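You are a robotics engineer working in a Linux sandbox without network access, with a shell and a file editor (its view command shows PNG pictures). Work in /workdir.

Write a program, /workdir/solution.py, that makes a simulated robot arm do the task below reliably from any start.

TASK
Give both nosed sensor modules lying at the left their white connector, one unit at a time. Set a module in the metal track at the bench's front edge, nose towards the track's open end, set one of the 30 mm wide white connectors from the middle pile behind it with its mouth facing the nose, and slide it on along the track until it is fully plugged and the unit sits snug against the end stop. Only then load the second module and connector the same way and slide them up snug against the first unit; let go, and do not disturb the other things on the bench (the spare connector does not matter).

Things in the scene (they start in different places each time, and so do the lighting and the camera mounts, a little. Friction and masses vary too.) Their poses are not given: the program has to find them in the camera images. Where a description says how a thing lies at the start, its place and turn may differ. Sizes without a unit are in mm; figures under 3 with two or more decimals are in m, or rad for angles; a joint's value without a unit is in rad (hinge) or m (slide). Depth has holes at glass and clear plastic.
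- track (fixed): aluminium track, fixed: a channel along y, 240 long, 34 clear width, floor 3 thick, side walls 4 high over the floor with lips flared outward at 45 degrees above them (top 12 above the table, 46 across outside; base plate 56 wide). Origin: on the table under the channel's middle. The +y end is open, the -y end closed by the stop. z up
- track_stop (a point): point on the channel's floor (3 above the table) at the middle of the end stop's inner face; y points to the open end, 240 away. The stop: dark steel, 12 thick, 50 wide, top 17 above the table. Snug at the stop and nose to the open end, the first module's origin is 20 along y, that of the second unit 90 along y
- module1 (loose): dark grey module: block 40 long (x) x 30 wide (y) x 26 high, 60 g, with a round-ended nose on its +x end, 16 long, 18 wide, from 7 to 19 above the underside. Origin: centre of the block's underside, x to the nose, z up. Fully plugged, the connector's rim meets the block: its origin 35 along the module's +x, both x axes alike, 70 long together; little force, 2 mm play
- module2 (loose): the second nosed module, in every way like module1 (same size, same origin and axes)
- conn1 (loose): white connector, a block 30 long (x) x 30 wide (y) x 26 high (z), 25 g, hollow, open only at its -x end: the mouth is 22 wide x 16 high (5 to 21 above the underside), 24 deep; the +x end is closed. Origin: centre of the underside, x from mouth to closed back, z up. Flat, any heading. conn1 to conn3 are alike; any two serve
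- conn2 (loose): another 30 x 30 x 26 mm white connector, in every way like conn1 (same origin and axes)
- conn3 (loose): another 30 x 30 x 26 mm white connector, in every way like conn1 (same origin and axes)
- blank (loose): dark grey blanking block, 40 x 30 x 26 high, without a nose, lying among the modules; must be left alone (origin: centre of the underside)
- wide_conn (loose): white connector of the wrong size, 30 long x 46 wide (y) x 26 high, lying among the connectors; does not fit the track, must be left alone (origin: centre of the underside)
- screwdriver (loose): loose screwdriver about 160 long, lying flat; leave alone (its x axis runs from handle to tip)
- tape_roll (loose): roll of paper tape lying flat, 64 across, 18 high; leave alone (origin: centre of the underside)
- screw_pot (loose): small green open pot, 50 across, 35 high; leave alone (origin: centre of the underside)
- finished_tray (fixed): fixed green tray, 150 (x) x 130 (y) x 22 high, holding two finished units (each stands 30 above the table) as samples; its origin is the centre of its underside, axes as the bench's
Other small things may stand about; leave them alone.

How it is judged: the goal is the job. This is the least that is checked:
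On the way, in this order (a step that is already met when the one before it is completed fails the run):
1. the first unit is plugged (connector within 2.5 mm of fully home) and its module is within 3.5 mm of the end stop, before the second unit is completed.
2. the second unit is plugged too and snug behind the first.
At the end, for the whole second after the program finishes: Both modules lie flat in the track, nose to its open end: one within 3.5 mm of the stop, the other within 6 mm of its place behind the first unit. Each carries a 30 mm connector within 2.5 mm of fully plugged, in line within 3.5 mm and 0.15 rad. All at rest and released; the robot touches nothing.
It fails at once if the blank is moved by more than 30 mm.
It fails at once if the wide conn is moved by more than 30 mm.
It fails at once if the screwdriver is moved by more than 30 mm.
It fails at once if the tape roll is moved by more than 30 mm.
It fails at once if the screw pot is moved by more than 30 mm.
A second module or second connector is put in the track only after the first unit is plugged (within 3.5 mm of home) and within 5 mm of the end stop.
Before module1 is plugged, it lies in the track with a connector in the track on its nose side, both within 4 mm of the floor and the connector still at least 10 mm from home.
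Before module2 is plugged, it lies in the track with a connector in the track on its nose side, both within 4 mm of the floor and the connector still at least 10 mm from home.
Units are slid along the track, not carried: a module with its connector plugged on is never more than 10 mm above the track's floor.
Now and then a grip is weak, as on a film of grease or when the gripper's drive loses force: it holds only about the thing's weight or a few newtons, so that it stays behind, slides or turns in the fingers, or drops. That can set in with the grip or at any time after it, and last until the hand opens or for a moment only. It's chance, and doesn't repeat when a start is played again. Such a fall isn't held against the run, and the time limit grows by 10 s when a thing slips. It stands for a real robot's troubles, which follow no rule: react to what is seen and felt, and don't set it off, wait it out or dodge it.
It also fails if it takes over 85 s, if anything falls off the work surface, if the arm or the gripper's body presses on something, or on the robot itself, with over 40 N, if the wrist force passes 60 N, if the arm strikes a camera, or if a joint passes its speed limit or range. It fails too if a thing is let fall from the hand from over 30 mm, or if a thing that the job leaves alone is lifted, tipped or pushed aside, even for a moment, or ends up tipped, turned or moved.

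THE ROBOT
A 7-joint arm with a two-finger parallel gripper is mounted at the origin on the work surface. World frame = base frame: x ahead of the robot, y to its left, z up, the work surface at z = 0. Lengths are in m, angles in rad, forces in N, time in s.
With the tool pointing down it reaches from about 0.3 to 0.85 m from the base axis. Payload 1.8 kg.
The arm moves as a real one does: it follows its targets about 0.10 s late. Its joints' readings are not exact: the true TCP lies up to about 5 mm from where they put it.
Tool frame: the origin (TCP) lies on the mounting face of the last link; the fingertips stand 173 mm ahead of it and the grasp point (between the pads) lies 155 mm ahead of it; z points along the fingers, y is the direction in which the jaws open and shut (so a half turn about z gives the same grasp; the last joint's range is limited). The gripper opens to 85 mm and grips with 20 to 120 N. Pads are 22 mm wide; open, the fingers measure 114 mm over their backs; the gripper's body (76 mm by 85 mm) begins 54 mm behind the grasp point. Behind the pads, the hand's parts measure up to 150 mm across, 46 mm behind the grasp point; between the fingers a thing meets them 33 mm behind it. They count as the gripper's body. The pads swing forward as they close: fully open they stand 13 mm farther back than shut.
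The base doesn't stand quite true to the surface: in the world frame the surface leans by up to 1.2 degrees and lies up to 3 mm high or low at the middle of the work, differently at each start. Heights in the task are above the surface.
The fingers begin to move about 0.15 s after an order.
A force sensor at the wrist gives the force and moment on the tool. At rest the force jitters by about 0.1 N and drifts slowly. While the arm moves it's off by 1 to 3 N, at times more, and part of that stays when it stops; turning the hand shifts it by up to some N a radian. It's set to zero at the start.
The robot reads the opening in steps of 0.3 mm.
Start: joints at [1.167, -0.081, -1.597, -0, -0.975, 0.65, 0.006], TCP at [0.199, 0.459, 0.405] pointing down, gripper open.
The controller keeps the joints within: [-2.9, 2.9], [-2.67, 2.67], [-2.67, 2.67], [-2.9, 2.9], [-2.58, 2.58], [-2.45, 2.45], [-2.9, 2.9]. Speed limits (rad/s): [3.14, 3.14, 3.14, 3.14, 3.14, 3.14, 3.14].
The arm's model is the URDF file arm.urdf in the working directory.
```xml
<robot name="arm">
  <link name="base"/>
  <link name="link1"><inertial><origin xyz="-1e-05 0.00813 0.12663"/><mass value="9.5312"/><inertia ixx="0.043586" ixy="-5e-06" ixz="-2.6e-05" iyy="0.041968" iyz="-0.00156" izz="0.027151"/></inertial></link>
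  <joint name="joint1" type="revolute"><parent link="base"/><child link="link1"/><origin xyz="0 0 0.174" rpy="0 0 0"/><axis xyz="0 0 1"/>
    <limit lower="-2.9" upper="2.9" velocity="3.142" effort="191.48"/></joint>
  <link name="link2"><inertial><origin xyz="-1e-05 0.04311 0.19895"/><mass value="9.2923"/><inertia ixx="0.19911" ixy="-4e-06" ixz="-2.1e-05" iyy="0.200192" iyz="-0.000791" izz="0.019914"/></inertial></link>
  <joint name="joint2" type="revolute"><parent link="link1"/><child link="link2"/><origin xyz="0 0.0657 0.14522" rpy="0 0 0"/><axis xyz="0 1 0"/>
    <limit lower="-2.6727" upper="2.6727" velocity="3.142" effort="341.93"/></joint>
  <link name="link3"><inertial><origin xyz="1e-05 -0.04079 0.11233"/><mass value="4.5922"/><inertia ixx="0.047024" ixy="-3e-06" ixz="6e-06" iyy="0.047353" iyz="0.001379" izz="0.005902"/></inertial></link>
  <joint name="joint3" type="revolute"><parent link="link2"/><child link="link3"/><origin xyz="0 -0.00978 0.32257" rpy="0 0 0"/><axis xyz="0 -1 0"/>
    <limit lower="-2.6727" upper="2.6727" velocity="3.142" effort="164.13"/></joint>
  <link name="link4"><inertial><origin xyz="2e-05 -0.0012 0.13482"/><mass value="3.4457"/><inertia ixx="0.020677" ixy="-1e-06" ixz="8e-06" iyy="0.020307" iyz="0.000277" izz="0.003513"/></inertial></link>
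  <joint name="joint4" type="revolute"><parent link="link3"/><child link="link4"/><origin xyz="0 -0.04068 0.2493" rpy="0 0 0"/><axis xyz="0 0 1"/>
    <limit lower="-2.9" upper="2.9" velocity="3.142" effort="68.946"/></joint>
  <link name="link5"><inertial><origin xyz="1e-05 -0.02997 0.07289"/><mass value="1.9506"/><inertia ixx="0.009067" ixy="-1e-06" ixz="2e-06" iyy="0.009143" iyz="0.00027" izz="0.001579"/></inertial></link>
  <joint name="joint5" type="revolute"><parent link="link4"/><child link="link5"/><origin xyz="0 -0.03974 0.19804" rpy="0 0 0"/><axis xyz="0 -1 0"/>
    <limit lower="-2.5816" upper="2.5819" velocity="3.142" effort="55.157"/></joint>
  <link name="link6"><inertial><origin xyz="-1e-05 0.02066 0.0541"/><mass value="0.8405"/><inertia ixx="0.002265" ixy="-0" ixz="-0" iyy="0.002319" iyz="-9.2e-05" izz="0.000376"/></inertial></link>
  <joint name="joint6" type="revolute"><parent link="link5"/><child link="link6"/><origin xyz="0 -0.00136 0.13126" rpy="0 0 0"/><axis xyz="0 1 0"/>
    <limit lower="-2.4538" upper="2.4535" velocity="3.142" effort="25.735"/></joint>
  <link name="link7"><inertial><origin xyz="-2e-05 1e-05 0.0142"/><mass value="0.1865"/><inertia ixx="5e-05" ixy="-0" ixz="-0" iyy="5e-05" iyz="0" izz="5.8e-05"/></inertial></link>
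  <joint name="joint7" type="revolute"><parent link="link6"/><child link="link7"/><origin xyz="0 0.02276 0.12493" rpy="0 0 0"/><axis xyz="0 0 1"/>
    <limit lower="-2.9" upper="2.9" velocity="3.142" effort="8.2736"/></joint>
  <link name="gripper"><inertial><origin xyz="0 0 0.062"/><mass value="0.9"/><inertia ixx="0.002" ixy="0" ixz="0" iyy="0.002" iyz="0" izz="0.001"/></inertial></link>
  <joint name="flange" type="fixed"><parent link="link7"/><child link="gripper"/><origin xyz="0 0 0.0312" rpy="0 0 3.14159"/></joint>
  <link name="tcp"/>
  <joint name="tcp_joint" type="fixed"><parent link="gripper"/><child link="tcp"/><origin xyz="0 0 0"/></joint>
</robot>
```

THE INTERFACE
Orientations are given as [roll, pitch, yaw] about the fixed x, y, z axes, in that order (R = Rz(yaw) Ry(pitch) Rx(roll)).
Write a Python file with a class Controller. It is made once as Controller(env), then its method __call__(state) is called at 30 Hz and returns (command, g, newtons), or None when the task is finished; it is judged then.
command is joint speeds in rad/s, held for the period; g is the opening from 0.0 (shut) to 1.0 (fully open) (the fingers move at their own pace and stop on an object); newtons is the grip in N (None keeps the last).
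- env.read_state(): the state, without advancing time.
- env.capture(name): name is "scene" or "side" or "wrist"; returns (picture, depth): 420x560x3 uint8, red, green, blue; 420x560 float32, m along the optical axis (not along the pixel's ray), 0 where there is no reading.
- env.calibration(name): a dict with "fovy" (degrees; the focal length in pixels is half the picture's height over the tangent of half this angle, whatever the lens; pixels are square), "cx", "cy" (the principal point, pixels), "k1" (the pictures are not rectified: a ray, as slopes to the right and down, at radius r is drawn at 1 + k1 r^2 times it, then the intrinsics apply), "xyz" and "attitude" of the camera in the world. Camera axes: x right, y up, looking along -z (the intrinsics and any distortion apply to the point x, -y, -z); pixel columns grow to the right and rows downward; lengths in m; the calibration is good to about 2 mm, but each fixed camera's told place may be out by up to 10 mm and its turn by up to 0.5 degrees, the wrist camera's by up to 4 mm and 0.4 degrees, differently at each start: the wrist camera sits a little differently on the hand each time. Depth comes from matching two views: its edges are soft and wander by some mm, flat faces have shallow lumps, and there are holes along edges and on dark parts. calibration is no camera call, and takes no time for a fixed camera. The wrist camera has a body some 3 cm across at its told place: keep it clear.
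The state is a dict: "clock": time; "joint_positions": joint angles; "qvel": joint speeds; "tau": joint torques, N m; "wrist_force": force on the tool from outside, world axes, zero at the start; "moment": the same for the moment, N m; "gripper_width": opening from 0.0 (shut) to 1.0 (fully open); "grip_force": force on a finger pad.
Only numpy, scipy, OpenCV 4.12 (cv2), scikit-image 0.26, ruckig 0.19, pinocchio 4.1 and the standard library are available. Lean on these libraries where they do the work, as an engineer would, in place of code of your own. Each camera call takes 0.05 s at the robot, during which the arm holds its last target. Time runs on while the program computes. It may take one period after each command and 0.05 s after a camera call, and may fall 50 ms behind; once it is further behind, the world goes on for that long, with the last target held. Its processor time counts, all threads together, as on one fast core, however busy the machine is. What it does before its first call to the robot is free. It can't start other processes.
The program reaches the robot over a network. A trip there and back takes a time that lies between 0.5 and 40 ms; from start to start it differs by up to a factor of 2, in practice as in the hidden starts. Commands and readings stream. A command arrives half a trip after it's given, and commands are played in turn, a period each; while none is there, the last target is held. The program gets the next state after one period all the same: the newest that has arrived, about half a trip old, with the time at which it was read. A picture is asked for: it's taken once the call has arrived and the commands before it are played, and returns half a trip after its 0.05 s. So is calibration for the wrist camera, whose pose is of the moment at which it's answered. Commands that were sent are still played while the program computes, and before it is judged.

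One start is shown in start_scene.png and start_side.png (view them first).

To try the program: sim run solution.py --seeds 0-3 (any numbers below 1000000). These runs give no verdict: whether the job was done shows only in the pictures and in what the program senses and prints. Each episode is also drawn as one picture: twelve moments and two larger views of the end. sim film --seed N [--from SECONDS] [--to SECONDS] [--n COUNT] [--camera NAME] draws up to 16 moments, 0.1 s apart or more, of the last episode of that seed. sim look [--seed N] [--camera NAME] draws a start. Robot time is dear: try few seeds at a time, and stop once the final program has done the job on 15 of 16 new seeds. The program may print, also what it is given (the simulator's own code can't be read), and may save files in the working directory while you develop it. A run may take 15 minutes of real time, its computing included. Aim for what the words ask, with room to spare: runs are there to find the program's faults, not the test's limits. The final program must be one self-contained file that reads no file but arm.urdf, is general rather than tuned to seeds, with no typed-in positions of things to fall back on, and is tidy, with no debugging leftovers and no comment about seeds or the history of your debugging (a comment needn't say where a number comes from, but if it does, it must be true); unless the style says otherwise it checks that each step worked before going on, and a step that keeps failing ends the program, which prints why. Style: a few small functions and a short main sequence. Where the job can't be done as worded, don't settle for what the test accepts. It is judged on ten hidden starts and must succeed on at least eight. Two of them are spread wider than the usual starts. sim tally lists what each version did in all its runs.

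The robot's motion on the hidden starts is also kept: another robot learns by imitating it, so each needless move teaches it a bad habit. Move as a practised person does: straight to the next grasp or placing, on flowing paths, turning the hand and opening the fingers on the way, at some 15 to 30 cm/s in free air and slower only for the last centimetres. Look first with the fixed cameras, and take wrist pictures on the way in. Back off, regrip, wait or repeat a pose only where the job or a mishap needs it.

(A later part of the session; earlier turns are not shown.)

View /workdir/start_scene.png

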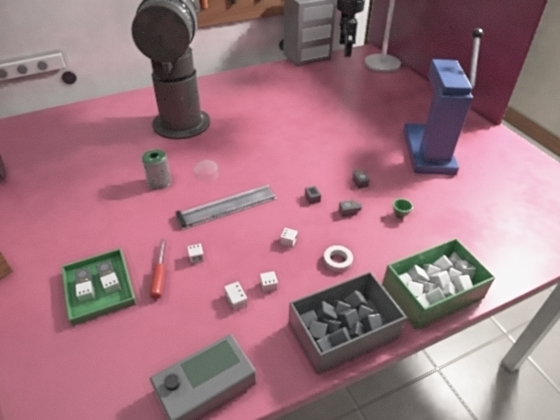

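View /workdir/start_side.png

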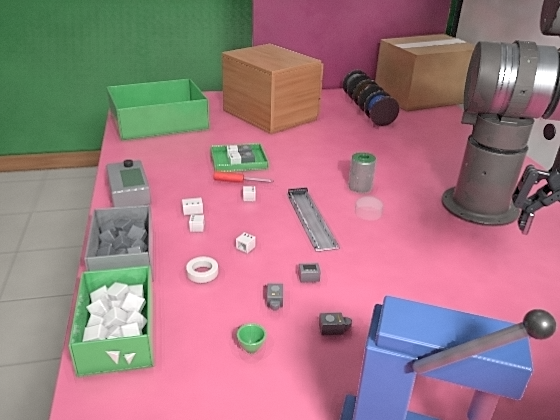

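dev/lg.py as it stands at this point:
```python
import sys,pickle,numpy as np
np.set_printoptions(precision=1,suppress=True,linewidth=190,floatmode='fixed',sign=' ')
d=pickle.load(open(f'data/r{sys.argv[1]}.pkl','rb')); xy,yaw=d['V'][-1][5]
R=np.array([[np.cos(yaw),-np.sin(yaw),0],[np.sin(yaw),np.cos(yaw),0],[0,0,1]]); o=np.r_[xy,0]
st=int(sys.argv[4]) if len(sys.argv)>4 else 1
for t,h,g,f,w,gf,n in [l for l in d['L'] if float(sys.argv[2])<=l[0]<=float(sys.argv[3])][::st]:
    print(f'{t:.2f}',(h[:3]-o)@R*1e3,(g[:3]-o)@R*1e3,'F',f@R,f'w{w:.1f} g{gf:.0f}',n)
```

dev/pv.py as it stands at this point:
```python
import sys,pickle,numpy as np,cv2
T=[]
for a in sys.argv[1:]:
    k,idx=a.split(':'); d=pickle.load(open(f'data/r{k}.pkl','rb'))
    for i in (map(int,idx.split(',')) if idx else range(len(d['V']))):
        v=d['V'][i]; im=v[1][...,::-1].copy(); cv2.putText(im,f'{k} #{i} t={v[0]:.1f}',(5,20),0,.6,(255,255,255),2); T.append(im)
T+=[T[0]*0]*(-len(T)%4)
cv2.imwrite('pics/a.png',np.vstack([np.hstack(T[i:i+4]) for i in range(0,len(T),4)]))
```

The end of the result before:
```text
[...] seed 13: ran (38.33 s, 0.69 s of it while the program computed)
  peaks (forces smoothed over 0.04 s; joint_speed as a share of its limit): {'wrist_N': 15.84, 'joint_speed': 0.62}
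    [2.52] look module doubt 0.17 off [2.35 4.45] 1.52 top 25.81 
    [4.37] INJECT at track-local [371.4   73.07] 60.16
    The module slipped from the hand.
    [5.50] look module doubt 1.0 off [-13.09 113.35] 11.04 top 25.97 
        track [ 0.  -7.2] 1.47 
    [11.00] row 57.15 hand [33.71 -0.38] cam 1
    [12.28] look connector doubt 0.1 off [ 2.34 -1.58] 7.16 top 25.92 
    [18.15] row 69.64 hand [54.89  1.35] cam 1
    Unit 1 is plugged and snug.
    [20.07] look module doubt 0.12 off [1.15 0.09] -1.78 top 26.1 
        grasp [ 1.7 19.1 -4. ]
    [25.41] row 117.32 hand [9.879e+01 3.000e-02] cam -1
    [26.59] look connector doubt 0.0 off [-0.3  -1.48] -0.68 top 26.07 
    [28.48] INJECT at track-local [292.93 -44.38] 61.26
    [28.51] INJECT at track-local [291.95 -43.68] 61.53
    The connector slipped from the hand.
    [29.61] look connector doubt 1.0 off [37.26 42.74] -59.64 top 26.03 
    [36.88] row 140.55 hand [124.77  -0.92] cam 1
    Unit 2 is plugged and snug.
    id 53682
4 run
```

```bash
cd /workdir; python dev/lg.py 26445 10.5 20.4 6;python dev/pv.py 26445:1,2,3,4,5,6,7,8; sim film --seed 12 --from 12 --to 22 --n 16 --camera side
```

View /workdir/pics/a.png

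```text
10.52 [ 323.8    8.2   95.6] [ 320.0   13.2   91.8] F [ 1.0 -0.6  0.3] w43.1 g0 load_module/bring/deal_with_tipped/roll/roll/hover/wait
10.77 [ 320.2   13.1   92.8] [ 318.7   10.7   91.9] F [ 0.1  0.4 -0.3] w49.0 g0 load_module/bring/deal_with_tipped/roll/roll/hover/wait
10.97 [ 316.2   11.0   91.1] [ 314.5    2.4   91.9] F [ 1.1  0.1 -0.3] w69.9 g0 load_module/bring/deal_with_tipped/roll/roll/hover/wait
11.17 [ 311.7    1.5   91.1] [309.9  -6.8  92.0] F [ 1.8  1.5  0.1] w70.1 g0 load_module/bring/deal_with_tipped/roll/roll/hover/wait
11.37 [307.0  -7.8  91.1] [305.2 -16.0  92.1] F [ 0.4  0.9 -0.0] w70.1 g0 load_module/bring/deal_with_tipped/roll/roll/hover/wait
11.57 [302.3 -16.9  91.2] [300.9 -24.4  92.2] F [ 0.9  0.9 -0.5] w70.1 g0 load_module/bring/deal_with_tipped/roll/roll/hover/wait
11.77 [298.8 -23.7  91.1] [299.5 -27.3  92.2] F [ 1.4 -0.5  0.0] w70.1 g0 load_module/bring/deal_with_tipped/roll/roll/hover/wait
12.02 [298.6 -25.5  91.7] [300.6 -26.5  92.2] F [ 1.5  0.2  0.5] w70.1 g0 load_module/bring/deal_with_tipped/roll/roll/wait
12.22 [298.6 -24.9  92.4] [305.7 -22.8  92.2] F [ 0.4  0.6  0.1] w70.1 g0 load_module/bring/deal_with_tipped/roll/roll/wait
12.42 [305.6 -20.4  92.8] [311.8 -18.4  92.2] F [ 0.5  0.6 -0.0] w70.1 g0 load_module/bring/deal_with_tipped/roll/roll/wait
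12.62 [316.9 -20.7  96.6] [318.0 -14.0  92.2] F [ 0.7  0.3  0.3] w70.1 g0 load_module/bring/deal_with_tipped/roll/roll/wait
12.82 [322.8 -14.9  95.1] [324.1  -9.7  92.2] F [ 1.5  0.1  0.7] w70.1 g0 load_module/bring/deal_with_tipped/roll/roll/wait
13.02 [326.0  -7.5  89.7] [327.2  -7.5  86.6] F [ 0.8  1.0  0.1] w70.1 g0 load_module/bring/deal_with_tipped/roll/roll/grasp/wait
13.22 [325.8  -6.5  79.7] [327.3  -7.4  61.1] F [ 0.4  1.5  0.7] w70.1 g0 load_module/bring/deal_with_tipped/roll/roll/grasp/wait
13.42 [328.8  -8.3  50.5] [327.3  -7.4  29.4] F [ 1.4 -0.1 -1.0] w70.1 g0 load_module/bring/deal_with_tipped/roll/roll/grasp/wait
13.62 [327.9  -6.3  18.7] [327.3  -7.4   9.5] F [ 1.2  1.5 -2.0] w70.1 g0 load_module/bring/deal_with_tipped/roll/roll/grasp/wait
13.82 [327.4  -6.7   7.6] [327.3  -7.4   7.4] F [ 1.2  1.4 -0.7] w70.1 g0 load_module/bring/deal_with_tipped/roll/roll/grasp
14.02 [327.4  -7.2   7.7] [327.3  -7.4   7.4] F [ 1.1  0.7 -0.6] w64.2 g0 load_module/bring/deal_with_tipped/roll/roll/grasp
14.22 [327.6  -7.8   8.1] [327.3  -7.4  11.6] F [ 1.5  0.8  1.4] w54.7 g32 load_module/bring/deal_with_tipped/roll/roll/rise/wait
14.42 [327.7  -8.4  14.9] [327.3  -7.4  25.5] F [ 1.6  1.2 -1.3] w54.7 g32 load_module/bring/deal_with_tipped/roll/roll/wait
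14.62 [328.2  -7.2  26.6] [327.7  -7.1  26.9] F [ 2.8  0.4 -1.5] w54.7 g32 load_module/bring/deal_with_tipped/roll/roll/wait
14.82 [325.6  -4.6  27.2] [328.7  -6.4  26.9] F [ 2.5  0.8 -1.3] w54.7 g32 load_module/bring/deal_with_tipped/roll/roll/wait
15.02 [326.1  -4.3  28.4] [329.8  -5.6  26.9] F [ 1.2  0.2 -0.6] w54.7 g32 load_module/bring/deal_with_tipped/roll/roll/wait
15.22 [326.5  -2.5  27.6] [330.8  -4.9  26.9] F [ 1.3  1.2 -1.1] w54.7 g32 load_module/bring/deal_with_tipped/roll/roll/wait
15.42 [ 325.3    3.0   23.6] [331.8  -4.2  26.9] F [ 0.6  1.5 -1.6] w54.7 g32 load_module/bring/deal_with_tipped/roll/roll/wait
15.62 [330.3  -2.3  28.0] [332.9  -3.4  26.9] F [ 1.3 -0.0  0.3] w54.7 g32 load_module/bring/deal_with_tipped/roll/roll/wait
15.82 [330.9  -0.4  27.3] [333.9  -2.7  26.9] F [ 0.6  0.5 -0.4] w54.7 g32 load_module/bring/deal_with_tipped/roll/roll/wait
16.02 [ 332.1    0.0   27.1] [334.9  -2.0  26.9] F [ 0.6 -0.8  0.2] w54.7 g32 load_module/bring/deal_with_tipped/roll/roll/wait
16.22 [ 333.2    0.5   26.8] [336.0  -1.2  26.9] F [ 0.3  0.3 -0.4] w54.7 g32 load_module/bring/deal_with_tipped/roll/roll/wait
16.42 [ 333.3    0.7   25.4] [336.6  -0.7  26.9] F [ 0.9  0.8 -0.4] w54.7 g32 load_module/bring/deal_with_tipped/roll/roll/wait
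16.62 [ 334.7    0.8   25.5] [336.7  -0.7  26.9] F [ 0.6  0.6 -1.0] w54.7 g32 load_module/bring/deal_with_tipped/roll/roll/lower/wait
16.82 [336.1  -0.9  27.4] [336.7  -0.7  22.3] F [-0.2  0.2 -0.4] w54.7 g32 load_module/bring/deal_with_tipped/roll/roll/lower/press
17.02 [ 336.4    2.4   19.9] [336.7  -0.7  13.5] F [-0.7  0.2 -0.7] w54.7 g32 load_module/bring/deal_with_tipped/roll/roll/lower/press
17.22 [ 336.4    0.6   12.7] [336.7  -0.7  12.4] F [-0.2  0.2 -0.5] w54.7 g32 load_module/bring/deal_with_tipped/roll/roll/lower/press
17.42 [336.4  -0.2  12.5] [336.7  -0.7  12.4] F [-0.1  0.0 -0.5] w54.7 g32 load_module/bring/deal_with_tipped/roll/roll/release
17.62 [336.5  -0.3  12.7] [336.7  -0.7  13.3] F [ 0.3 -0.2 -0.1] w69.3 g0 load_module/bring/approach/hover/rise/wait
17.82 [336.3  -0.5  14.1] [336.7  -0.7  32.5] F [ 0.3  0.1 -0.9] w54.7 g25 load_module/bring/approach/hover/rise/wait
18.02 [ 337.8    0.7   45.5] [336.7  -0.7  69.9] F [-1.2  1.0 -1.4] w54.4 g33 load_module/bring/approach/hover/rise/wait
18.22 [339.1  -1.8  83.6] [336.6  -0.6  90.6] F [ 0.9  0.7 -0.7] w54.4 g33 load_module/bring/approach/hover/wait
18.42 [334.1  -0.7  92.9] [ 335.4    0.3   91.9] F [-2.0  0.9 -1.3] w54.4 g33 load_module/bring/approach/hover/wait
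18.62 [333.8  -0.1  93.6] [ 333.6    1.7   91.9] F [ 0.3  0.8 -0.9] w54.4 g33 load_module/bring/approach/hover/wait
18.82 [ 332.9    1.5   93.6] [ 331.8    3.2   91.9] F [ 0.2 -0.6  0.3] w54.4 g33 load_module/bring/approach/hover/wait
19.02 [ 330.4    6.7   90.8] [ 329.9    4.7   91.9] F [ 0.1  0.9 -2.2] w54.4 g33 load_module/bring/approach/hover/wait
19.22 [ 329.6    5.8   94.6] [ 328.1    6.1   91.9] F [ 0.8  0.5 -0.4] w54.4 g33 load_module/bring/approach/hover/wait
19.42 [ 327.7    8.0   94.5] [ 326.3    7.6   91.9] F [ 1.3  0.7 -0.6] w54.4 g33 load_module/bring/approach/hover/wait
19.62 [ 325.9    9.7   94.8] [ 324.4    9.0   91.9] F [-0.0  0.3  0.0] w54.4 g33 load_module/bring/approach/hover/wait
19.82 [ 324.1   11.3   95.1] [ 322.6   10.5   91.9] F [-0.2 -0.1 -1.2] w54.4 g33 load_module/bring/approach/hover/wait
20.02 [ 322.2   13.0   95.4] [ 320.9   11.8   91.9] F [ 0.3  0.5 -1.0] w54.4 g33 load_module/bring/approach/hover/wait
20.22 [ 320.8   14.8   95.9] [ 320.4   12.2   91.9] F [ 0.6  0.3 -0.1] w54.4 g33 load_module/bring/approach/hover/wait
picture: /workdir/pics/part_0_12.png
```

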